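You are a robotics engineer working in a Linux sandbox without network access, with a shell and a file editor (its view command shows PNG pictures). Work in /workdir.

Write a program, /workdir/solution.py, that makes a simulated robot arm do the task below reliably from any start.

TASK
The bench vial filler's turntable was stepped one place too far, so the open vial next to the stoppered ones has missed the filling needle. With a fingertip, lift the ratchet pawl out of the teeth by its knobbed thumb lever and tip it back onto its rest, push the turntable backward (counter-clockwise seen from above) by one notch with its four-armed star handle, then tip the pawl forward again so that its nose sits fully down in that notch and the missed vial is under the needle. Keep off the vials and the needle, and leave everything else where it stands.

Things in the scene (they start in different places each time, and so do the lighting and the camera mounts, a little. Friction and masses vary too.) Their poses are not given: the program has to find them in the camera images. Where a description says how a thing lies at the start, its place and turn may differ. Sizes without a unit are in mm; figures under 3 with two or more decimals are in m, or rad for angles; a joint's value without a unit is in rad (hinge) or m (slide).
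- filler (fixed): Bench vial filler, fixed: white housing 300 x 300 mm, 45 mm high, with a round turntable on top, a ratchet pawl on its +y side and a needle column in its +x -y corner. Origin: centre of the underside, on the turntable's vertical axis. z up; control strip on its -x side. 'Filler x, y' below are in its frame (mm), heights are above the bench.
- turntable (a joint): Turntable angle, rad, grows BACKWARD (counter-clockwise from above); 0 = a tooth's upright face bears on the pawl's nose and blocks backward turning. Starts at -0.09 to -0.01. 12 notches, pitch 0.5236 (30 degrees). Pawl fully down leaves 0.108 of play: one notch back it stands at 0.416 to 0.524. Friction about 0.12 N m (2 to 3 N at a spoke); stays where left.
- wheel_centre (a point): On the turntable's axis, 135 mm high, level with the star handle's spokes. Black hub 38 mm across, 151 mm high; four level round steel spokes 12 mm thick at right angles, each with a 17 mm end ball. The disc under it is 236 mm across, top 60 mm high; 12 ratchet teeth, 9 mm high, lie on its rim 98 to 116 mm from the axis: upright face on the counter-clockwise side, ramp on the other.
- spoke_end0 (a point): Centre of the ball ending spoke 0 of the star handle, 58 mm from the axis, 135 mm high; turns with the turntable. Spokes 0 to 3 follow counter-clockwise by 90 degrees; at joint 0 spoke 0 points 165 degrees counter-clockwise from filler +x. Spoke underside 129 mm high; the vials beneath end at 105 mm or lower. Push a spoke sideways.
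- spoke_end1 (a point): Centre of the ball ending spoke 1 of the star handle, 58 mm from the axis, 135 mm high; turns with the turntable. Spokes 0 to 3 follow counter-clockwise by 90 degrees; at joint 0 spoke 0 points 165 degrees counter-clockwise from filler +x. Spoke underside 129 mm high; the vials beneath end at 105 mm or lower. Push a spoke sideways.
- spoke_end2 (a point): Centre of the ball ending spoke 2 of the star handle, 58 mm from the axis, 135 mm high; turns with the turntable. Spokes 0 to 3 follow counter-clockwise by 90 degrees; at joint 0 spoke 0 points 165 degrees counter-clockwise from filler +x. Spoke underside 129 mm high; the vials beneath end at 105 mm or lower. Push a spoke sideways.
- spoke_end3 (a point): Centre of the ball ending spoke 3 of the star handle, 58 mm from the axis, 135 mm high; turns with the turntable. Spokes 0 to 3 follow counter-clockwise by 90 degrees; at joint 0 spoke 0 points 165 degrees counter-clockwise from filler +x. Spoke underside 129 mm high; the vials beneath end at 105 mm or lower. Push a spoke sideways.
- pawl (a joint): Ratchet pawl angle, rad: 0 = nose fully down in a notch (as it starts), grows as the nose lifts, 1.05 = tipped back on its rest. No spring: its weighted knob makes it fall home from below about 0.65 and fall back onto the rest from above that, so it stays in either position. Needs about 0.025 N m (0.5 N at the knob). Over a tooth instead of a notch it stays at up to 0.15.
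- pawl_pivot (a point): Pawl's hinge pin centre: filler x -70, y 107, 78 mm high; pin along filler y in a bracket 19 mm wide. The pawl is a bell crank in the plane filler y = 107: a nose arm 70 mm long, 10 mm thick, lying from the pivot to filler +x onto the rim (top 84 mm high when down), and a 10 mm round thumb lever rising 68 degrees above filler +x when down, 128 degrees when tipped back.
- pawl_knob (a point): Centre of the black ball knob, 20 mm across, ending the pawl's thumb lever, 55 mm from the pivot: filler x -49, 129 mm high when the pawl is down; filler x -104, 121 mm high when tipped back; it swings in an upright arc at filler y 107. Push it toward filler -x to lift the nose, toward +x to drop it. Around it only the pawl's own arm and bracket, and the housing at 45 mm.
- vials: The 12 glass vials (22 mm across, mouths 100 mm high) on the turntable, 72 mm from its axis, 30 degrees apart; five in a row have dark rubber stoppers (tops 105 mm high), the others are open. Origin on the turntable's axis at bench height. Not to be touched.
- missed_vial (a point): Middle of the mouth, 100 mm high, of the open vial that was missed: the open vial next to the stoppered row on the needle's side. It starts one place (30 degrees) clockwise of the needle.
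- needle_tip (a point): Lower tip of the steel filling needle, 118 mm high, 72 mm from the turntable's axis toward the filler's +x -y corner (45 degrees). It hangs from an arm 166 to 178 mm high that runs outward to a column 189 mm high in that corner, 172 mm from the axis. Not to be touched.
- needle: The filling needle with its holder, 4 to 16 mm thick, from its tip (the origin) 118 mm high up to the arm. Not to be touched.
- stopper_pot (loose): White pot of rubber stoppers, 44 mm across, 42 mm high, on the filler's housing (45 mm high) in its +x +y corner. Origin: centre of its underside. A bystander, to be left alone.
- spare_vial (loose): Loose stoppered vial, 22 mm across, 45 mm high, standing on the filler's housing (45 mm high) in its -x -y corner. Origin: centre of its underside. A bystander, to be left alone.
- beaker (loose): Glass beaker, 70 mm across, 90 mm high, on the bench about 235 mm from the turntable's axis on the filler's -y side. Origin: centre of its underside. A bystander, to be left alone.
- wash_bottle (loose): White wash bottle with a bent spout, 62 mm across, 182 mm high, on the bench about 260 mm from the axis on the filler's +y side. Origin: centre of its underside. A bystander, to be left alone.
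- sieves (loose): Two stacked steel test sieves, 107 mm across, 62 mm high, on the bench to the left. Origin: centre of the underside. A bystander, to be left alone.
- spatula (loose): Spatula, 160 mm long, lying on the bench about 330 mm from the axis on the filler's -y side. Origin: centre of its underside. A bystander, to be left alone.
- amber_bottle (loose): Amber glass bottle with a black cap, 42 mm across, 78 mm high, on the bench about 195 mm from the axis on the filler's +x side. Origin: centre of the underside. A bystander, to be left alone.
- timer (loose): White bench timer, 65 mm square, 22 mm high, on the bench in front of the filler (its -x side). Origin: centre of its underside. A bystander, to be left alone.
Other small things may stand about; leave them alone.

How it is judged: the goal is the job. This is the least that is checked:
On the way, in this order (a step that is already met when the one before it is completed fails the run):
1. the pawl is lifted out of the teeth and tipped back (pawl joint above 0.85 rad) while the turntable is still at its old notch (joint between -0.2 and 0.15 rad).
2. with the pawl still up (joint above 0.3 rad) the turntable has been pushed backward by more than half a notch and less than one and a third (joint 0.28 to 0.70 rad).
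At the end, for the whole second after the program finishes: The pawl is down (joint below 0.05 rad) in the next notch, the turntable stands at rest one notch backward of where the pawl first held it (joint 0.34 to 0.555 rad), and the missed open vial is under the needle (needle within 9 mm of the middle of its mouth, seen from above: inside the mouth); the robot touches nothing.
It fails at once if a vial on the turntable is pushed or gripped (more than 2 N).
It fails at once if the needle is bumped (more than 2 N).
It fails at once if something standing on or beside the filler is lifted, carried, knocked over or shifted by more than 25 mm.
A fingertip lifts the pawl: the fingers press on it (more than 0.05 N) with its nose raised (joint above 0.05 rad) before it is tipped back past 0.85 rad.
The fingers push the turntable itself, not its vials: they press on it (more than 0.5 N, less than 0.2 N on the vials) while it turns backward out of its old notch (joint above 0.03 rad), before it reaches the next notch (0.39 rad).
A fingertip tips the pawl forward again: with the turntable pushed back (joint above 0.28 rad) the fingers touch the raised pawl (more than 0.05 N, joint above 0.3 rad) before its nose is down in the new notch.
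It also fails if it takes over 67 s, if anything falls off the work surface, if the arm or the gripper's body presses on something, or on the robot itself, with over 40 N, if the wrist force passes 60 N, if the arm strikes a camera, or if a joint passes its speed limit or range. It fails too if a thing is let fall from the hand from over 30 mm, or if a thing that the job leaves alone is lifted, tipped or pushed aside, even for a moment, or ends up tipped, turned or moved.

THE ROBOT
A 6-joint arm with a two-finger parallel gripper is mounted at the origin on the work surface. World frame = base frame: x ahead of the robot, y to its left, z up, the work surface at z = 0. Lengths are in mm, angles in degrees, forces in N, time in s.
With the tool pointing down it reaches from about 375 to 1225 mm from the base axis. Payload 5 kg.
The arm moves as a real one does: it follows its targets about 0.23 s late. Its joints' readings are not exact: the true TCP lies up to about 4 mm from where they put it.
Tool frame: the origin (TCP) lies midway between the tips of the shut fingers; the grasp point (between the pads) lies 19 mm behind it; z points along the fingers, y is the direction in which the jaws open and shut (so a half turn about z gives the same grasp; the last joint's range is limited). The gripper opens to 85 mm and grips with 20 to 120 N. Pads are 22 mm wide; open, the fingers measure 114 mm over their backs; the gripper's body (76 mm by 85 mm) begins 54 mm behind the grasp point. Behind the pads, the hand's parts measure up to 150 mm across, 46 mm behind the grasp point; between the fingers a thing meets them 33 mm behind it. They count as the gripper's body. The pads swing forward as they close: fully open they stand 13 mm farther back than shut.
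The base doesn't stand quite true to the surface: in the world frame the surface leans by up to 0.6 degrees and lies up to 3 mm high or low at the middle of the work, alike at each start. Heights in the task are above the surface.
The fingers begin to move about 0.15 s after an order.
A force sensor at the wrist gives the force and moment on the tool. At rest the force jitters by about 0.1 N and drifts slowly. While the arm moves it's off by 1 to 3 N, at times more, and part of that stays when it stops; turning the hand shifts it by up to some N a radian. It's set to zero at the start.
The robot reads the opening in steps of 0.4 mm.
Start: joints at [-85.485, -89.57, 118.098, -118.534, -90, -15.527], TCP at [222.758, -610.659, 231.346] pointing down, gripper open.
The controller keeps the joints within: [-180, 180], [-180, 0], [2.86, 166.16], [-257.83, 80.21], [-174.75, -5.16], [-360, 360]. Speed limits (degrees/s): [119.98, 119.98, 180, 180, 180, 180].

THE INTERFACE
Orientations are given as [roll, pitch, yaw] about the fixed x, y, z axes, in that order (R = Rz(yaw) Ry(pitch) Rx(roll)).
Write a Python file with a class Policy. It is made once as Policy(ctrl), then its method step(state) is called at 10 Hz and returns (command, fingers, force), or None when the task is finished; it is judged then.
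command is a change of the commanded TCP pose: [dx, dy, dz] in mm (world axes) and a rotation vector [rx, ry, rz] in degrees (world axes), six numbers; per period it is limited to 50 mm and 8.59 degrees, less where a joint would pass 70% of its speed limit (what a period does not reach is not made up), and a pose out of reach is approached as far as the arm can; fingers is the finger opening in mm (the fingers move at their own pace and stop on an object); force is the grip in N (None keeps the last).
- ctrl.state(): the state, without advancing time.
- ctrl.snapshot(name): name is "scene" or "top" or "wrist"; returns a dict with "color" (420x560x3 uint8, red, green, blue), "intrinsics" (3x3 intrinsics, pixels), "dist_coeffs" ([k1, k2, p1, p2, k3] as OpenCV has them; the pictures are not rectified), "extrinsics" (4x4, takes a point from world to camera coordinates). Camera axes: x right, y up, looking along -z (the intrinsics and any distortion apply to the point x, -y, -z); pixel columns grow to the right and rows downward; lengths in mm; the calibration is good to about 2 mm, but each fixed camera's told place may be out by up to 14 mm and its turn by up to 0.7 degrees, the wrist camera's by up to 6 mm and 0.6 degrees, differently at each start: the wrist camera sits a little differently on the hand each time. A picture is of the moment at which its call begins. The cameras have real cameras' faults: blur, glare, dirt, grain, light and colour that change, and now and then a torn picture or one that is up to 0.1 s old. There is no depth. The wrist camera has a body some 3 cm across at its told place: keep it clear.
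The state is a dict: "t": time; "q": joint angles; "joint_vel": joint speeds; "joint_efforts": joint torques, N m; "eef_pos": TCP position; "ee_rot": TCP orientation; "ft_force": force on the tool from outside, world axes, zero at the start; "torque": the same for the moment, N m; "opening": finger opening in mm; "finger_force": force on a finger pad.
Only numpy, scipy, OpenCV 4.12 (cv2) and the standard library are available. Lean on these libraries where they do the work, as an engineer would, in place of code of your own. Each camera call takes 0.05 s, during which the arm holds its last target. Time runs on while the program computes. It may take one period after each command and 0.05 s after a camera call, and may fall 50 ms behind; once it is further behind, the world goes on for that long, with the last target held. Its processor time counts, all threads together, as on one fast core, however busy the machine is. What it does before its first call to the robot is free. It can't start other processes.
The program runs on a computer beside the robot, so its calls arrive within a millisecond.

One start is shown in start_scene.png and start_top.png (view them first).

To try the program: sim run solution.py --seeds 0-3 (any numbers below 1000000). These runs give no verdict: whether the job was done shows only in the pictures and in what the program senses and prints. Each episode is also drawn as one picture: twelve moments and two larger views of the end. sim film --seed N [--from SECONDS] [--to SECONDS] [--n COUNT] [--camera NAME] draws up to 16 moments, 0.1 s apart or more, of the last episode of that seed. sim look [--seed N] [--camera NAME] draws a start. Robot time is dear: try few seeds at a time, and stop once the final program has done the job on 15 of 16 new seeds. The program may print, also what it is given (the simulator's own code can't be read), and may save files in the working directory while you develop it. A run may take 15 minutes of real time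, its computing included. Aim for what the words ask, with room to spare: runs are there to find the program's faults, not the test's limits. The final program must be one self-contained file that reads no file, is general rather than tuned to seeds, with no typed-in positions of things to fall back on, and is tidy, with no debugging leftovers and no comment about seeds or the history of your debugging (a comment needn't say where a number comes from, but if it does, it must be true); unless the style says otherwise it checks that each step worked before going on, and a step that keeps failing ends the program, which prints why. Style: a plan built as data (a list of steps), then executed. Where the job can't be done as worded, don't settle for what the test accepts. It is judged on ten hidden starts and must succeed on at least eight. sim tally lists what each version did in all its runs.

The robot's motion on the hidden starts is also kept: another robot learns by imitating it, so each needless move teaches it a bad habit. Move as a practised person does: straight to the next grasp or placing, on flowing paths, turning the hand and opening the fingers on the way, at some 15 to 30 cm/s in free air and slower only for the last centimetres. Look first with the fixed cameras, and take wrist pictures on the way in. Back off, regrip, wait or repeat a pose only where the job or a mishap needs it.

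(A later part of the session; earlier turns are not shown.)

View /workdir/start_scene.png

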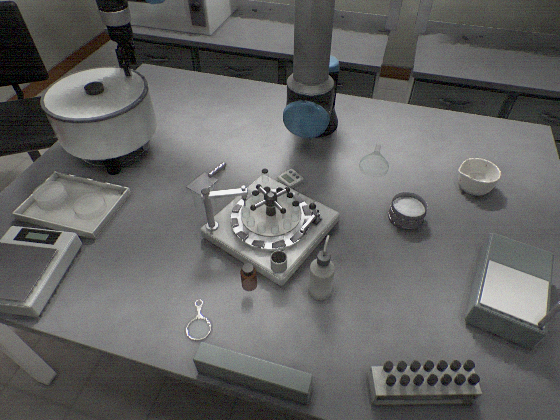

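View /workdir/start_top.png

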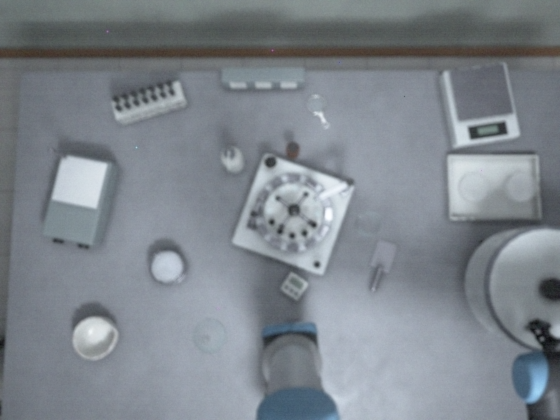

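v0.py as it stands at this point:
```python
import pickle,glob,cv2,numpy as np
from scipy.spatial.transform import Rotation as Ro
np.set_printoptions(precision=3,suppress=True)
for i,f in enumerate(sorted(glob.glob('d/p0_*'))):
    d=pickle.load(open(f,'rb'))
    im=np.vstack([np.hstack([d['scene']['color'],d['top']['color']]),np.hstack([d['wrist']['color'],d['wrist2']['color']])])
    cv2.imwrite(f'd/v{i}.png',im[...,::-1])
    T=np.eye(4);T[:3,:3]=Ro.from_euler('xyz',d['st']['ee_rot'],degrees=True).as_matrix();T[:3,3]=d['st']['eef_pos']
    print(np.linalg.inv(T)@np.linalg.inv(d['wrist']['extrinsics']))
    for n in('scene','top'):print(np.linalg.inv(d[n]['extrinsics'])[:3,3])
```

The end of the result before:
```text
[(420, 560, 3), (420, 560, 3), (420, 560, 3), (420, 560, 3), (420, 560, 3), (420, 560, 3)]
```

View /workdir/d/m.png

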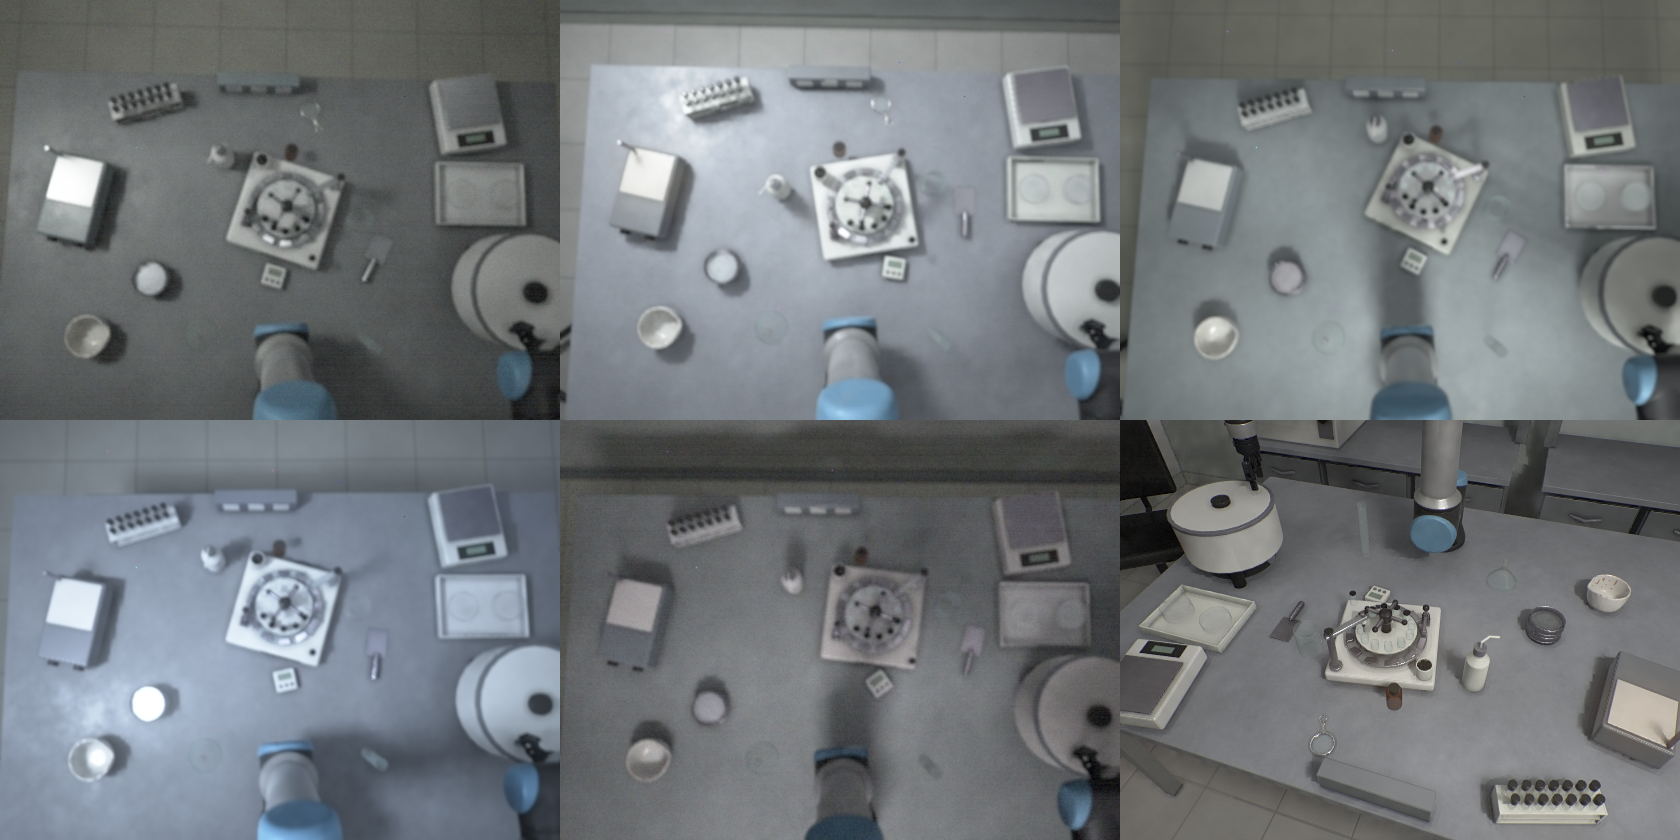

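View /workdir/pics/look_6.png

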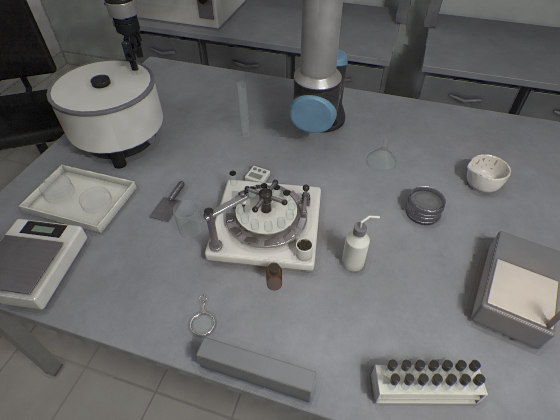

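```bash
cd /workdir; cat > coarse.py <<'E'
import numpy as np, cv2
from scipy.spatial.transform import Rotation
FLIP=np.diag([1.,-1,-1])
class Camera:
    def __init__(s,shot):
        s.K=np.asarray(shot['intrinsics'],float); s.dist=np.asarray(shot['dist_coeffs'],float)
        E=np.asarray(shot['extrinsics'],float)
        s.R=FLIP@E[:3,:3]; s.t=FLIP@E[:3,3]; s.pos=-s.R.T@s.t
        s.gray=cv2.cvtColor(shot['color'],cv2.COLOR_RGB2GRAY).astype(np.float32)
    def project(s,P):
        P=np.asarray(P,float)
        return cv2.projectPoints(P.reshape(-1,3),cv2.Rodrigues(s.R)[0],s.t,s.K,s.dist)[0].reshape(P.shape[:-1]+(2,))
    def on_plane(s,uv,z):
        n=cv2.undistortPoints(np.asarray(uv,float).reshape(-1,1,2),s.K,s.dist).reshape(-1,2)
        d=np.c_[n,np.ones(len(n))]@s.R
        return s.pos+d*((z-s.pos[2])/d[:,2:])
CELL=4.
def template(yaw,lean):
    n=60
    X,Y=np.meshgrid(np.arange(-n,n+1)*CELL,np.arange(-n,n+1)*CELL,indexing='ij')
    c,s=np.cos(yaw),np.sin(yaw)
    def local(z):
        x=X-lean[0]*(z-45);y=Y-lean[1]*(z-45)
        return c*x+s*y,-s*x+c*y
    x,y=local(45); box=np.maximum(abs(x),abs(y))
    T=np.where(box<150,1.,0.3)
    r=np.hypot(*local(62)); T[(r<120)&(r>90)]=0.55; T[r<=90]=0.85
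    blobs=[(0,0,145,19),(-49,107,129,10),(-70,107,80,12),(-40,107,80,8),(118,118,87,19),(-122,-122,90,11),(122,-122,189,11)]
    blobs+=[(58*np.cos(a),58*np.sin(a),135,9) for a in np.radians(162+90*np.arange(4))]
    blobs+=[(72*np.cos(a),72*np.sin(a),105,10) for a in np.radians(-78-30*np.arange(1,6))]
    for bx,by,bz,br in blobs:
        x,y=local(bz);T[np.hypot(x-bx,y-by)<br]=0.1
    T=cv2.GaussianBlur(T.astype(np.float32),(0,0),1.2)
    T-=cv2.GaussianBlur(T,(0,0),6)
    T[box>175]=0
    return T
def find(cam):
    xs=np.arange(150,1200,CELL);ys=np.arange(-600,600,CELL)
    X,Y=np.meshgrid(xs,ys,indexing='ij')
    P=np.stack([X,Y,np.full_like(X,45)],-1)
    uv=((P@cam.R.T+cam.t)@cam.K.T);uv=(uv[...,:2]/uv[...,2:]).astype(np.float32)
    im=cv2.remap(np.log(cam.gray+10),uv[...,0],uv[...,1],cv2.INTER_LINEAR,borderMode=cv2.BORDER_REPLICATE)
    im=cv2.GaussianBlur(im,(0,0),.7);im-=cv2.GaussianBlur(im,(0,0),6)
    def best(yaws,lean):
        out=[]
        for yaw in yaws:
            r=cv2.matchTemplate(im,template(yaw,lean),cv2.TM_CCORR_NORMED)
            _,v,_,(j,i)=cv2.minMaxLoc(r);out.append((v,xs[i+60],ys[j+60],yaw))
        return out
    o=best(np.radians(np.arange(-180,180,5)),(0,0))
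    v,x,y,yaw=max(o)
    second=max(q[0] for q in o if abs((q[3]-yaw+np.pi)%(2*np.pi)-np.pi)>.5)
    lean=(np.array([x,y])-cam.pos[:2])/(cam.pos[2]-100)
    return max(best(yaw+np.radians(np.arange(-4,5)),lean)),v,second
if __name__=='__main__':
    import pickle,glob,time
    ds=[pickle.load(open(f,'rb')) for f in sorted(glob.glob('d/p0_*'))]
    c=Camera(ds[1]['scene']);b=c.on_plane([234,135],0)[0];print(b,[ (h,c.project(b+[0,0,h])) for h in(150,180,200,220,250)])
    b=c.on_plane([85,83],200);print(b)
    shots=[d['top'] for d in ds]+[dict(ds[0]['top'],color=cv2.imread(f)[...,::-1].copy()) for f in ['start_top.png']+[f'pics/look_{i}.png' for i in range(1,6)]]
    ims=[]
    for s in shots:
        c=Camera(s);t=time.time();r=find(c);print(r,time.time()-t)
        _,x,y,yaw=r[0];R=Rotation.from_euler('z',yaw).as_matrix()
        im=cv2.resize(s['color'],None,fx=3,fy=3,interpolation=cv2.INTER_CUBIC)
        p=c.project(np.array([[150,150,45],[150,-150,45],[-150,-150,45],[-150,150,45],[-49,107,129],[0,0,150]])@R.T+[x,y,0])*3+1
        for q in p:cv2.circle(im,tuple(q.astype(int)),3,(255,0,0),-1)
        u,v=p[-1].astype(int);ims.append(im[v-230:v+230,u-230:u+230,::-1])
    cv2.imwrite('d/m.png',np.vstack([np.hstack(ims[:4]),np.hstack(ims[4:])]))
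E
python3 coarse.py
```

View /workdir/d/m.png

```text
[ 201.16069412 -238.21650491    0.        ] [(150, array([230.81934044,  98.55435085])), (180, array([230.12022595,  90.54353395])), (200, array([229.64118882,  85.05447774])), (220, array([229.15137484,  79.44193476])), (250, array([228.3956381 ,  70.78231063]))]
[[ 330.64764737 -690.44227237  200.        ]]
((0.6439236402511597, np.float64(594.0), np.float64(-24.0), np.float64(-0.4537856055185257)), 0.5755358338356018, 0.512010931968689) 0.5358371734619141
((0.748454749584198, np.float64(634.0), np.float64(104.0), np.float64(0.3665191429188092)), 0.6926950216293335, 0.6006936430931091) 0.5452008247375488
((0.7112817764282227, np.float64(590.0), np.float64(-12.0), np.float64(-0.3665191429188092)), 0.6599258184432983, 0.5356201529502869) 0.5598843097686768
((0.6872944831848145, np.float64(602.0), np.float64(8.0), np.float64(-0.3316125578789226)), 0.6498762369155884, 0.5323111414909363) 0.5219314098358154
((0.6681720018386841, np.float64(614.0), np.float64(-48.0), np.float64(0.13962634015954636)), 0.6163908243179321, 0.4829164743423462) 0.5389783382415771
((0.6642775535583496, np.float64(658.0), np.float64(-56.0), np.float64(-0.4537856055185257)), 0.5460417866706848, 0.4479498565196991) 0.5278027057647705
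((0.7312448620796204, np.float64(670.0), np.float64(12.0), np.float64(-0.2792526803190927)), 0.6481232643127441, 0.545714795589447) 0.5223078727722168
((0.6587786078453064, np.float64(646.0), np.float64(-76.0), np.float64(-0.12217304763960307)), 0.5420751571655273, 0.44892480969429016) 0.5385768413543701
```

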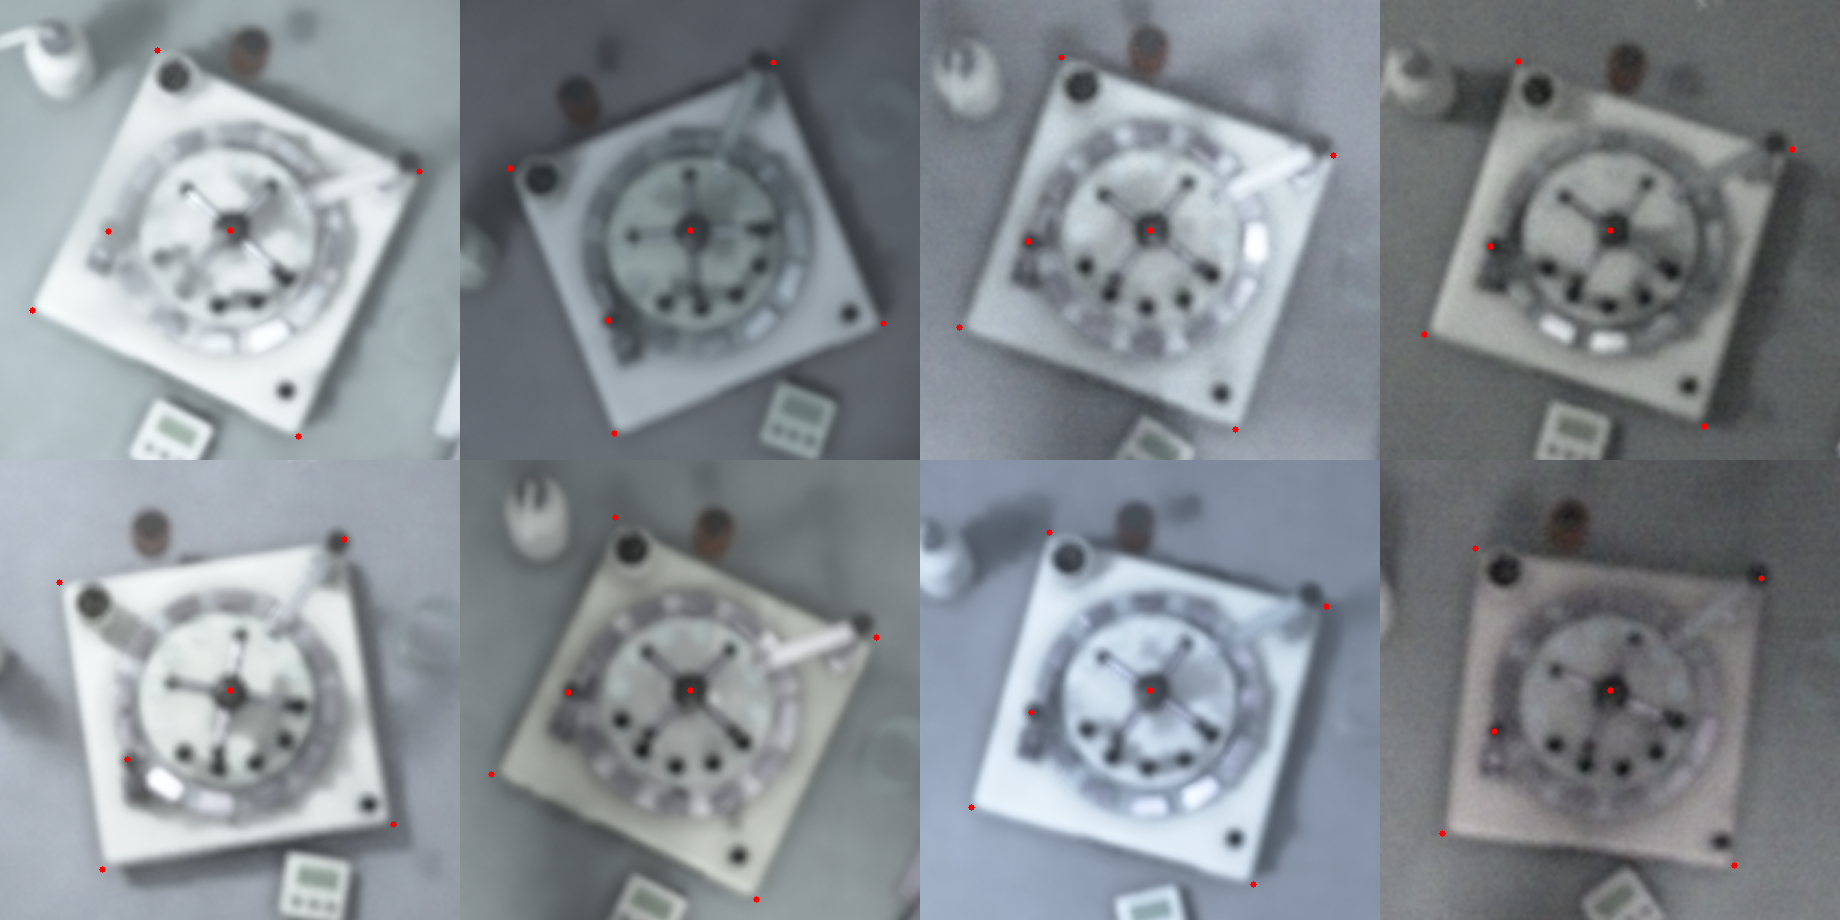

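```bash
cd /workdir; sed '/^if __name__/,$d' coarse.py > probe1.py; cat >> probe1.py <<'E'
import pickle,time
class Policy:
    def __init__(s,ctrl):
        s.c=ctrl;s.g=s.run();s.log=[];s.shots=[]
    def step(s,st):
        s.st=st
        r=next(s.g,None)
        if r is None: pickle.dump((s.pose,s.log,s.shots),open(f'/workdir/d/p1_{time.time():.3f}.pkl','wb'))
        return r
    def snap(s,tag):
        st=s.c.state();s.shots.append((tag,st,s.c.snapshot('wrist')))
    def go(s,p,yaw,T,every=0):
        p0=s.p.copy();y0=s.yaw;n=int(T*10)
        for i in range(1,n+1):
            u=i/n;u=u*u*(3-2*u);q=p0+(p-p0)*u;y=y0+(yaw-y0)*u
            if every and i%every==0:s.snap('move')
            d=np.r_[q-s.p,0,0,y-s.yaw];s.p=q;s.yaw=y
            s.log.append((s.st,q))
            yield d,0,20
    def hold(s,n):
        for i in range(n):
            s.log.append((s.st,s.p))
            yield np.zeros(6),0,20
    def run(s):
        s.p=s.st['eef_pos'].copy();s.yaw=s.st['ee_rot'][2]
        s.snap('start')
        (_,x,y,yaw),_,_=find(Camera(s.c.snapshot('top')));s.pose=(x,y,yaw)
        R=Rotation.from_euler('z',yaw).as_matrix();W=lambda *p:R@p+[x,y,0];hy=np.degrees(yaw)-90
        yield from s.go(s.p+[0,0,60],s.yaw,.6)
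        yield from s.go(W(-20,0,300),hy,3.0,5)
        for p in [(-20,60,280),(-20,107,230),(-20,107,180),(-80,107,175),(0,60,180),(-50,20,180)]:
            yield from s.go(W(*p),hy,.8,4)
            yield from s.hold(7)
            s.snap('still')
E
time sim run probe1.py --seeds 0-2; cat > v1.py <<'E'
import pickle,glob,cv2,numpy as np
np.set_printoptions(precision=2,suppress=True)
for i,f in enumerate(sorted(glob.glob('d/p1_*'))):
    pose,log,shots=pickle.load(open(f,'rb'))
    ims=[s[2]['color'] for s in shots if s[0]=='still']
    cv2.imwrite(f'd/v{i}.png',np.vstack([np.hstack(ims[:3]),np.hstack(ims[3:])])[...,::-1])
    if i==0:
        for st,q in log[:70]:print(round(st['t'],3),q,st['eef_pos'],st['ft_force'],st['opening'])
E
python3 v1.py
```

View /workdir/d/v0.png

View /workdir/d/v1.png

View /workdir/d/v2.png

```text
seed 0: ran (15.37 s, 0.17 s of it while the program computed)
  peaks (forces smoothed over 0.04 s; joint_speed as a share of its limit): {'wrist_N': 1.26, 'joint_speed': 0.33}
seed 1: ran (15.52 s, 0.32 s of it while the program computed)
  peaks (forces smoothed over 0.04 s; joint_speed as a share of its limit): {'wrist_N': 1.46, 'joint_speed': 0.39}
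seed 2: ran (15.59 s, 0.39 s of it while the program computed)
  peaks (forces smoothed over 0.04 s; joint_speed as a share of its limit): {'wrist_N': 1.32, 'joint_speed': 0.34}
seed 0 drawn, picture: /workdir/pics/film_5_0.png
seed 1 drawn, picture: /workdir/pics/film_5_1.png
seed 2 drawn, picture: /workdir/pics/film_5_2.png
3 run
0.0 [ 222.76 -610.65  235.78] [ 222.76 -610.65  231.34] [0. 0. 0.] 85.323
0.592 [ 222.76 -610.65  246.89] [ 222.75 -610.63  231.46] [ 0.06 -0.04 -0.25] 85.323
0.692 [ 222.76 -610.65  261.34] [ 222.75 -610.57  233.16] [ 0.24  0.28 -0.83] 79.968
0.792 [ 222.76 -610.65  275.78] [ 222.74 -610.54  238.57] [-0.08 -0.28 -0.41] 66.402
0.892 [ 222.76 -610.65  286.89] [ 222.74 -610.66  248.17] [ 0.47 -0.5  -0.04] 51.765
0.992 [ 222.76 -610.65  291.34] [ 222.77 -610.81  260.36] [0.19 0.25 0.3 ] 36.057
1.092 [ 223.96 -608.6   291.37] [ 222.79 -610.94  272.61] [ 0.15 -0.31  0.68] 20.349
1.192 [ 227.45 -602.64  291.45] [ 222.86 -610.9   281.99] [-0.46 -0.67  0.88] 4.641
1.292 [ 233.07 -593.05  291.58] [ 223.33 -609.99  287.29] [ 0.01 -0.8   0.43] 0.0
1.392 [ 240.65 -580.11  291.76] [ 225.01 -606.98  289.7 ] [-0.19 -0.85 -0.3 ] 0.0
1.492 [ 250.03 -564.1   291.98] [ 228.46 -601.09  290.79] [ 0.07 -0.8  -0.31] 0.0
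1.642 [ 261.05 -545.29  292.24] [ 236.05 -588.21  291.5 ] [ 0.02 -0.7  -0.22] 0.0
1.742 [ 273.54 -523.96  292.53] [ 242.27 -577.74  291.79] [-0.66 -1.11 -0.12] 0.0
1.842 [ 287.33 -500.41  292.86] [ 250.75 -563.49  292.07] [ 0.34 -0.66 -0.29] 0.0
1.942 [ 302.28 -474.9   293.21] [ 261.28 -545.9   292.41] [-1.35 -0.52 -0.2 ] 0.0
2.042 [ 318.2  -447.71  293.58] [ 273.49 -525.46  292.75] [-0.29 -0.72  0.2 ] 0.0
2.192 [ 334.94 -419.12  293.98] [ 292.18 -493.77  293.23] [-0.28  0.4   0.07] 0.0
2.292 [ 352.34 -389.42  294.39] [ 304.31 -473.25  293.51] [ 0.32 -0.55 -0.57] 0.0
2.392 [ 370.23 -358.88  294.81] [ 318.74 -449.13  293.85] [-1.18 -0.29 -0.04] 0.0
2.492 [ 388.44 -327.78  295.24] [ 334.84 -422.24  294.23] [-0.66 -0.48 -0.01] 0.0
2.592 [ 406.82 -296.4   295.67] [ 351.96 -393.53  294.61] [-0.07 -0.01  0.23] 0.0
2.742 [ 425.2  -265.02  296.1 ] [ 376.03 -352.23  295.13] [ 0.21  0.51 -0.82] 0.0
2.842 [ 443.41 -233.92  296.53] [ 390.65 -327.21  295.39] [-0.52 -0.58 -0.83] 0.0
2.942 [ 461.3  -203.38  296.95] [ 407.14 -299.47  295.74] [-0.35 -0.12 -0.13] 0.0
3.042 [ 478.7  -173.68  297.36] [ 424.66 -269.96  296.13] [ 0.51 -0.86  0.48] 0.0
3.142 [ 495.44 -145.1   297.75] [ 442.44 -239.83  296.54] [-0.19 -0.9   0.36] 0.0
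3.292 [ 511.36 -117.91  298.13] [ 466.28 -198.38  297.07] [ 0.27 -0.64 -0.51] 0.0
3.392 [526.3  -92.4  298.48] [ 480.05 -174.45  297.43] [-0.46 -0.67  0.64] 0.0
3.492 [540.1  -68.84 298.81] [ 494.86 -149.2   297.83] [-0.68 -0.1   0.12] 0.0
3.592 [552.59 -47.52 299.1 ] [ 509.87 -123.57  298.22] [ 0.09 -0.29  0.24] 0.0
3.692 [563.61 -28.71 299.36] [524.37 -98.64 298.6 ] [-0.19 -0.58  0.59] 0.0
3.842 [572.99 -12.69 299.58] [542.75 -66.45 299.03] [-0.4   0.18  0.81] 0.0
3.942 [580.57   0.25 299.76] [552.55 -49.21 299.23] [0.71 0.39 0.27] 0.0
4.042 [586.18   9.84 299.89] [562.17 -32.58 299.48] [ 1.16 -0.37 -0.44] 0.0
4.142 [589.67  15.8  299.97] [570.94 -17.34 299.66] [-0.48  0.14  0.  ] 0.0
4.242 [590.87  17.85 300.  ] [578.29  -4.49 299.81] [ 0.21  0.04 -0.06] 0.0
4.392 [591.63  20.31 299.14] [585.76   8.73 299.99] [-0.29  0.01 -0.11] 0.0
4.492 [593.61  26.81 296.88] [588.42  13.49 299.95] [-0.3   0.38  0.3 ] 0.0
4.592 [596.42  36.   293.67] [590.14  16.96 299.64] [-0.14 -0.36  0.21] 0.0
4.692 [599.65  46.54 290.  ] [591.78  21.29 298.54] [-0.16 -0.82  0.68] 0.0
4.842 [602.87  57.07 286.33] [594.69  30.28 295.6 ] [-0.01  0.14  0.06] 0.0
4.942 [605.68  66.26 283.12] [596.94  37.32 293.22] [-0.13 -0.66  0.01] 0.0
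5.042 [607.66  72.76 280.86] [599.65  46.03 290.19] [-0.9  -0.36 -0.21] 0.0
5.142 [608.42  75.23 280.  ] [602.46  55.21 286.98] [-0.4  -0.47 -0.05] 0.0
5.292 [608.42  75.23 280.  ] [605.78  66.41 283.03] [-0.16  0.41 -0.39] 0.0
5.392 [608.42  75.23 280.  ] [607.09  70.79 281.51] [-0.26  0.44 -0.24] 0.0
5.492 [608.42  75.23 280.  ] [607.8   73.27 280.65] [-0.19  0.06 -0.05] 0.0
5.592 [608.42  75.23 280.  ] [608.15  74.39 280.27] [-0.33  0.05  0.02] 0.0
5.692 [608.42  75.23 280.  ] [608.29  74.88 280.13] [-0.09 -0.11  0.08] 0.0
5.792 [608.42  75.23 280.  ] [608.37  75.07 280.06] [-0.14 -0.21 -0.02] 0.0
5.892 [608.42  75.23 280.  ] [608.39  75.16 280.02] [-0.17 -0.31  0.28] 0.0
5.992 [609.01  77.16 277.85] [608.41  75.2  280.02] [-0.2  -0.28  0.24] 0.0
6.142 [610.56  82.25 272.19] [608.45  75.26 279.96] [-0.33 -0.38  0.27] 0.0
6.242 [612.76  89.45 264.18] [608.73  76.06 279.14] [-0.28 -0.7   0.42] 0.0
6.342 [615.29  97.7  255.  ] [609.56  78.56 276.38] [-0.21 -0.22  0.37] 0.0
6.492 [617.81 105.95 245.82] [611.54  85.13 268.98] [-0.08 -0.44  0.49] 0.0
6.592 [620.01 113.15 237.81] [613.3   90.55 262.99] [-0.17 -0.7   0.16] 0.0
6.692 [621.57 118.24 232.15] [615.41  97.34 255.37] [-0.04 -0.26 -0.49] 0.0
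6.792 [622.16 120.17 230.  ] [617.57 104.52 247.36] [ 0.46  0.29 -0.16] 0.0
6.942 [622.16 120.17 230.  ] [620.08 113.26 237.56] [0.22 0.25 0.01] 0.0
7.042 [622.16 120.17 230.  ] [621.09 116.71 233.75] [-0.05  0.16 -0.19] 0.0
7.142 [622.16 120.17 230.  ] [621.66 118.63 231.63] [ 0.42 -0.04  0.16] 0.0
7.242 [622.16 120.17 230.  ] [621.92 119.51 230.68] [-0.15 -0.29  0.16] 0.0
7.342 [622.16 120.17 230.  ] [622.05 119.9  230.29] [-0.54 -0.13  0.  ] 0.0
7.442 [622.16 120.17 230.  ] [622.11 120.05 230.12] [-0.24 -0.22  0.17] 0.0
7.542 [622.16 120.17 230.  ] [622.14 120.11 230.06] [-0.26 -0.14  0.03] 0.0
7.642 [622.16 120.17 227.85] [622.14 120.15 230.03] [-0.12 -0.15  0.08] 0.0
7.792 [622.16 120.17 222.19] [622.17 120.16 229.96] [-0.31 -0.05  0.27] 0.0
7.892 [622.16 120.17 214.18] [622.2  120.16 229.13] [-0.3  -0.47  0.4 ] 0.0
7.992 [622.16 120.17 205.  ] [622.26 120.17 226.38] [-0.44  0.02  0.67] 0.0

real	0m46.208s
user	0m0.045s
sys	0m0.012s
```

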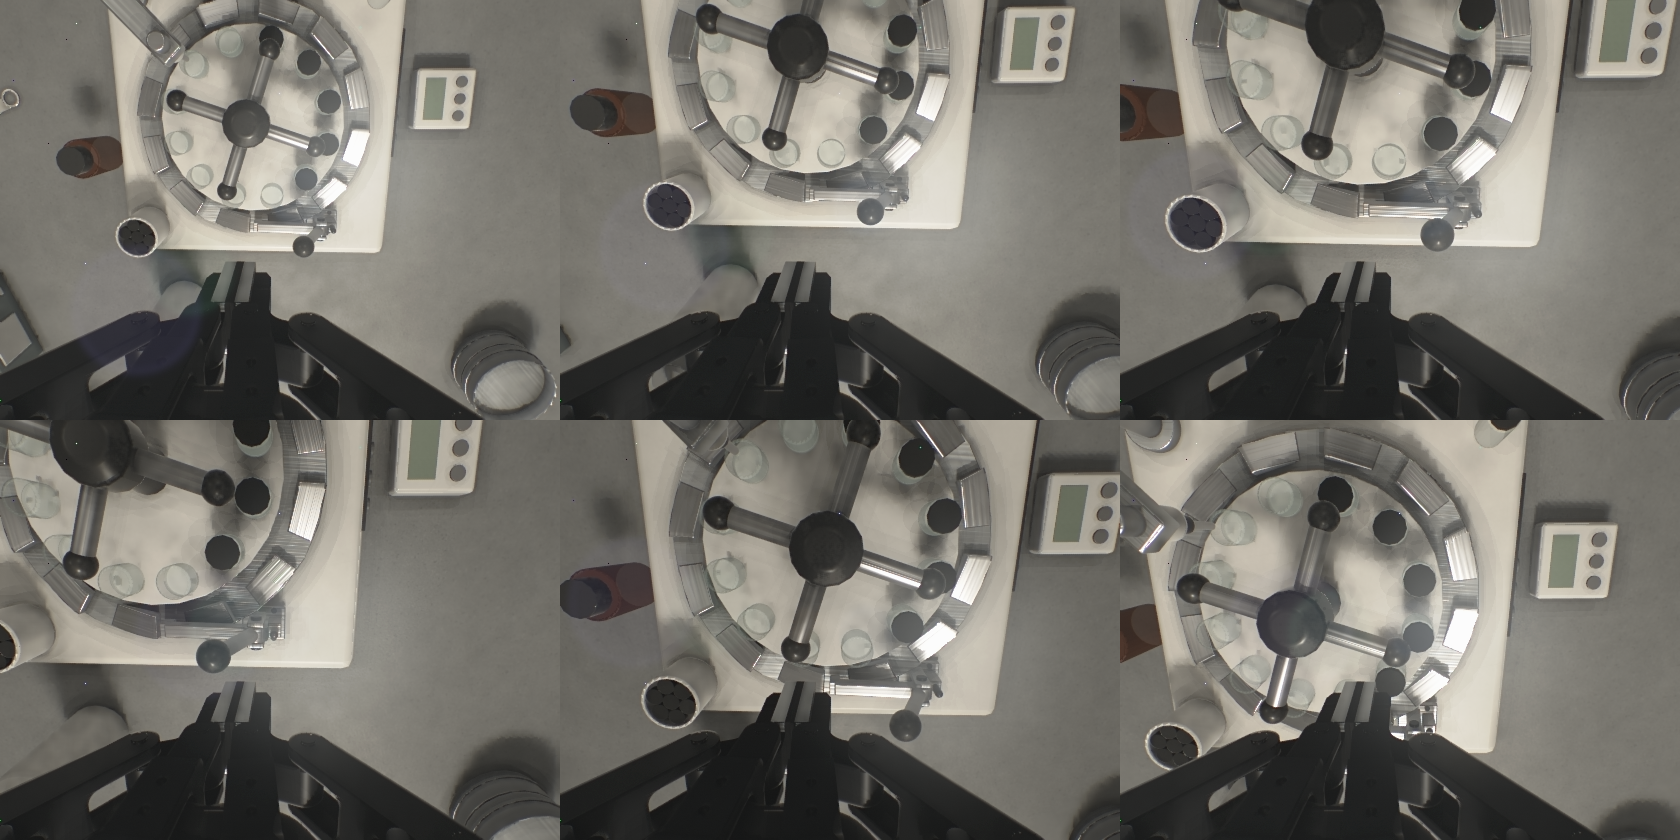

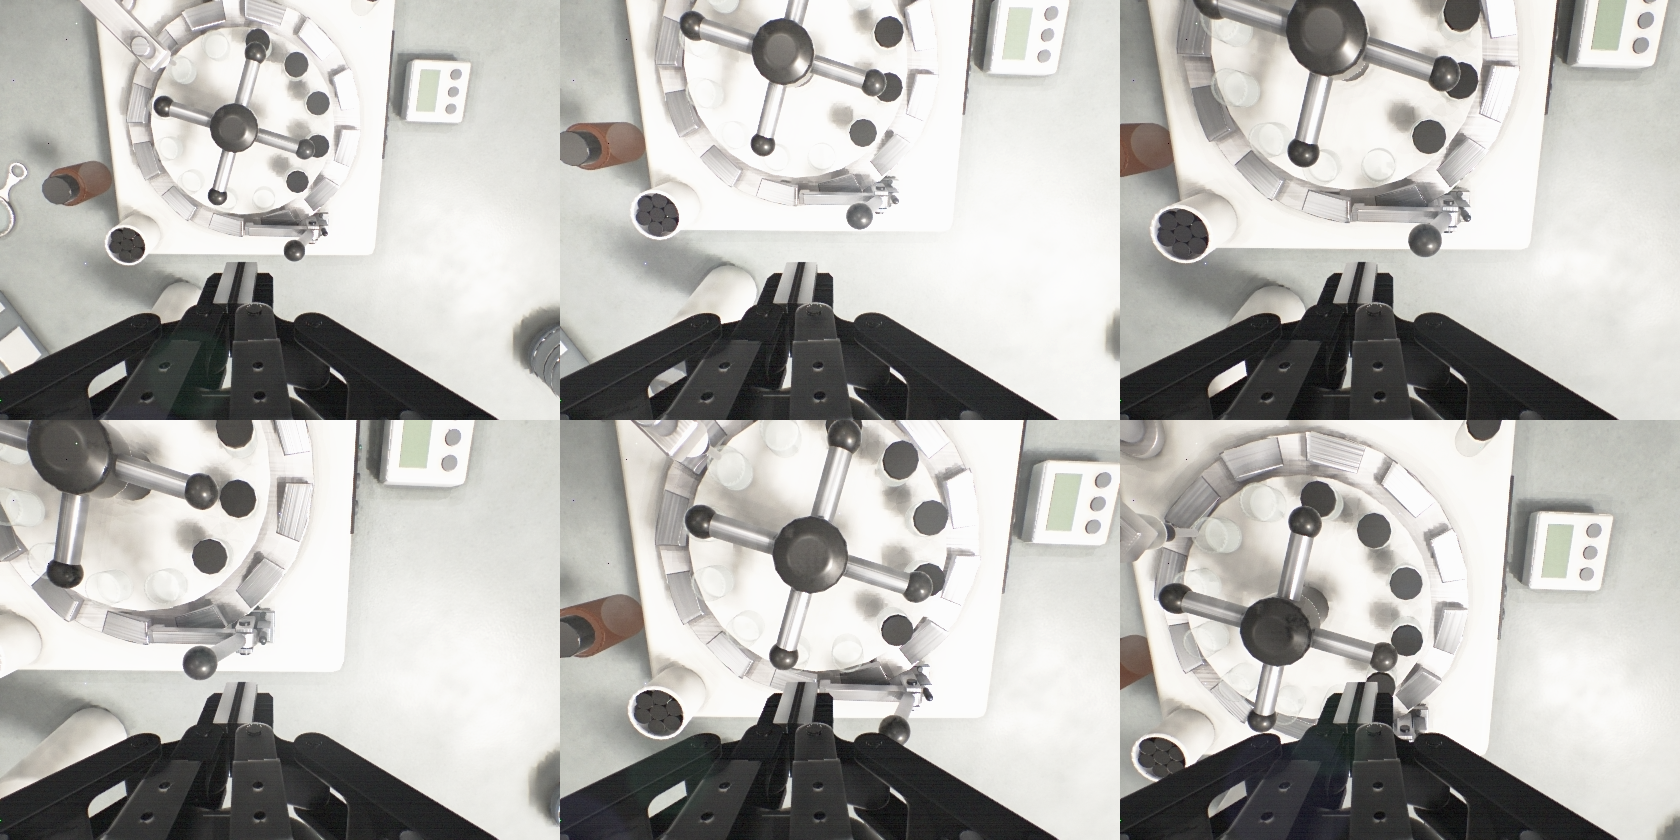

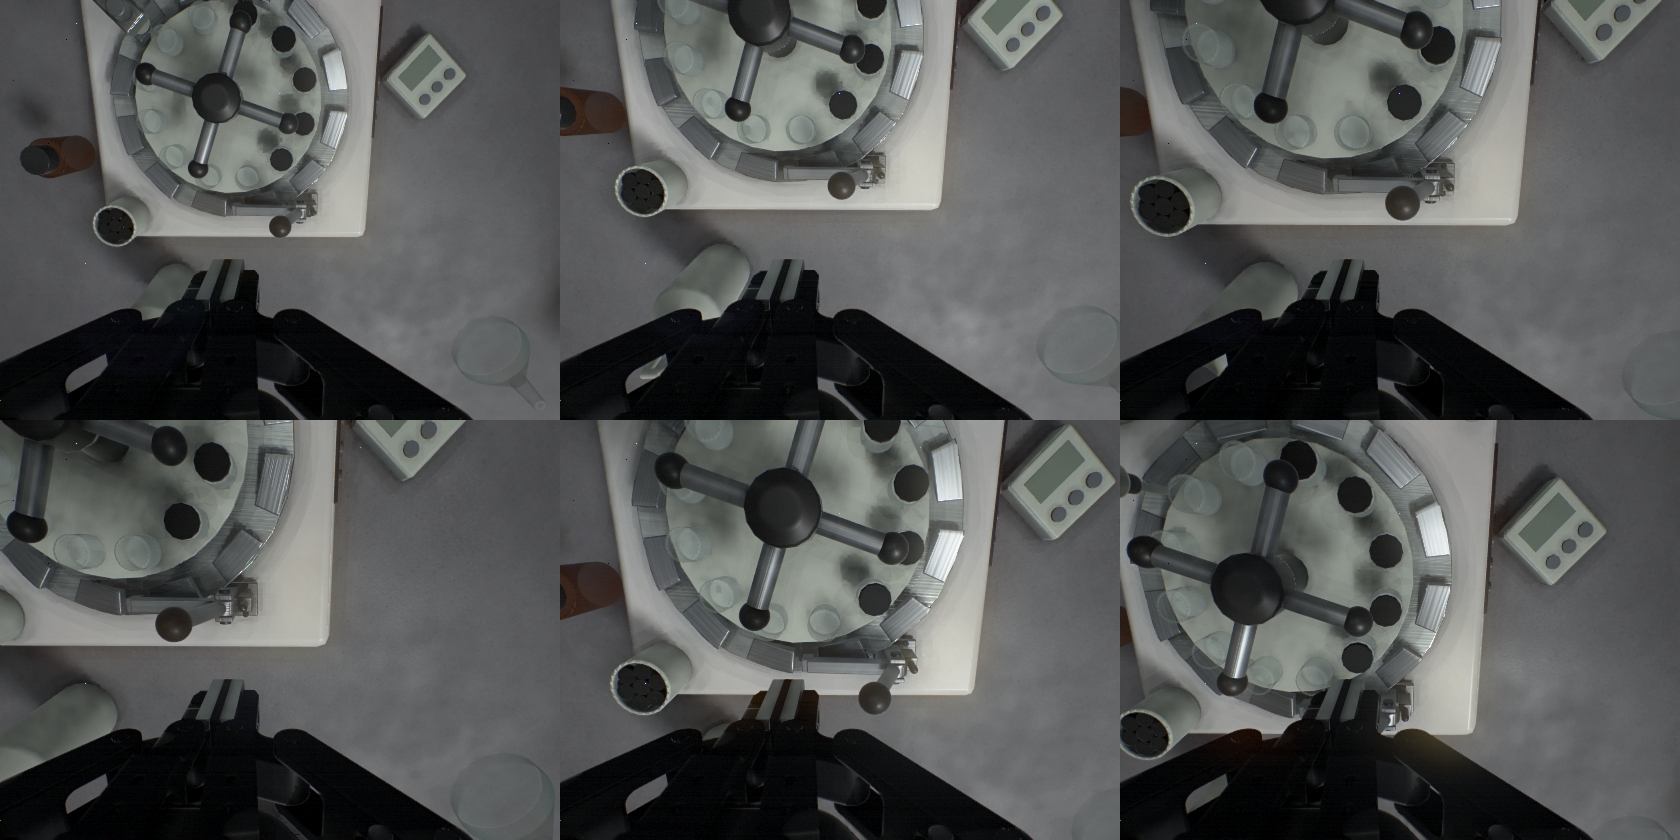

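```bash
cd /workdir; cat > v2.py <<'E'
import pickle,glob,cv2,numpy as np
rows=[]
for i,f in enumerate(sorted(glob.glob('d/p1_*'))):
    pose,log,shots=pickle.load(open(f,'rb'))
    ims=[s[2]['color'] for s in shots if s[0]=='still']
    g=lambda im:(255*(im/255.)**.6).astype(np.uint8)
    z=lambda im,u,v,r:cv2.resize(g(im[v-r:v+r,u-r:u+r]),(420,420),interpolation=cv2.INTER_CUBIC)
    rows.append(np.hstack([z(ims[2],235,285,42),z(ims[5],235,285,42),z(ims[3],220,215,70),z(ims[4],245,125,105)]))
cv2.imwrite('d/m.png',np.vstack(rows)[...,::-1])
pose,log,shots=pickle.load(open(sorted(glob.glob('d/p1_*'))[0],'rb'))
ims=[s[2]['color'] for s in shots if s[0]=='move'][2:11]
cv2.imwrite('d/m2.png',np.vstack([np.hstack(ims[k:k+3]) for k in (0,3,6)])[...,::-1])
E
python3 v2.py
```

View /workdir/d/m.png

View /workdir/d/m2.png

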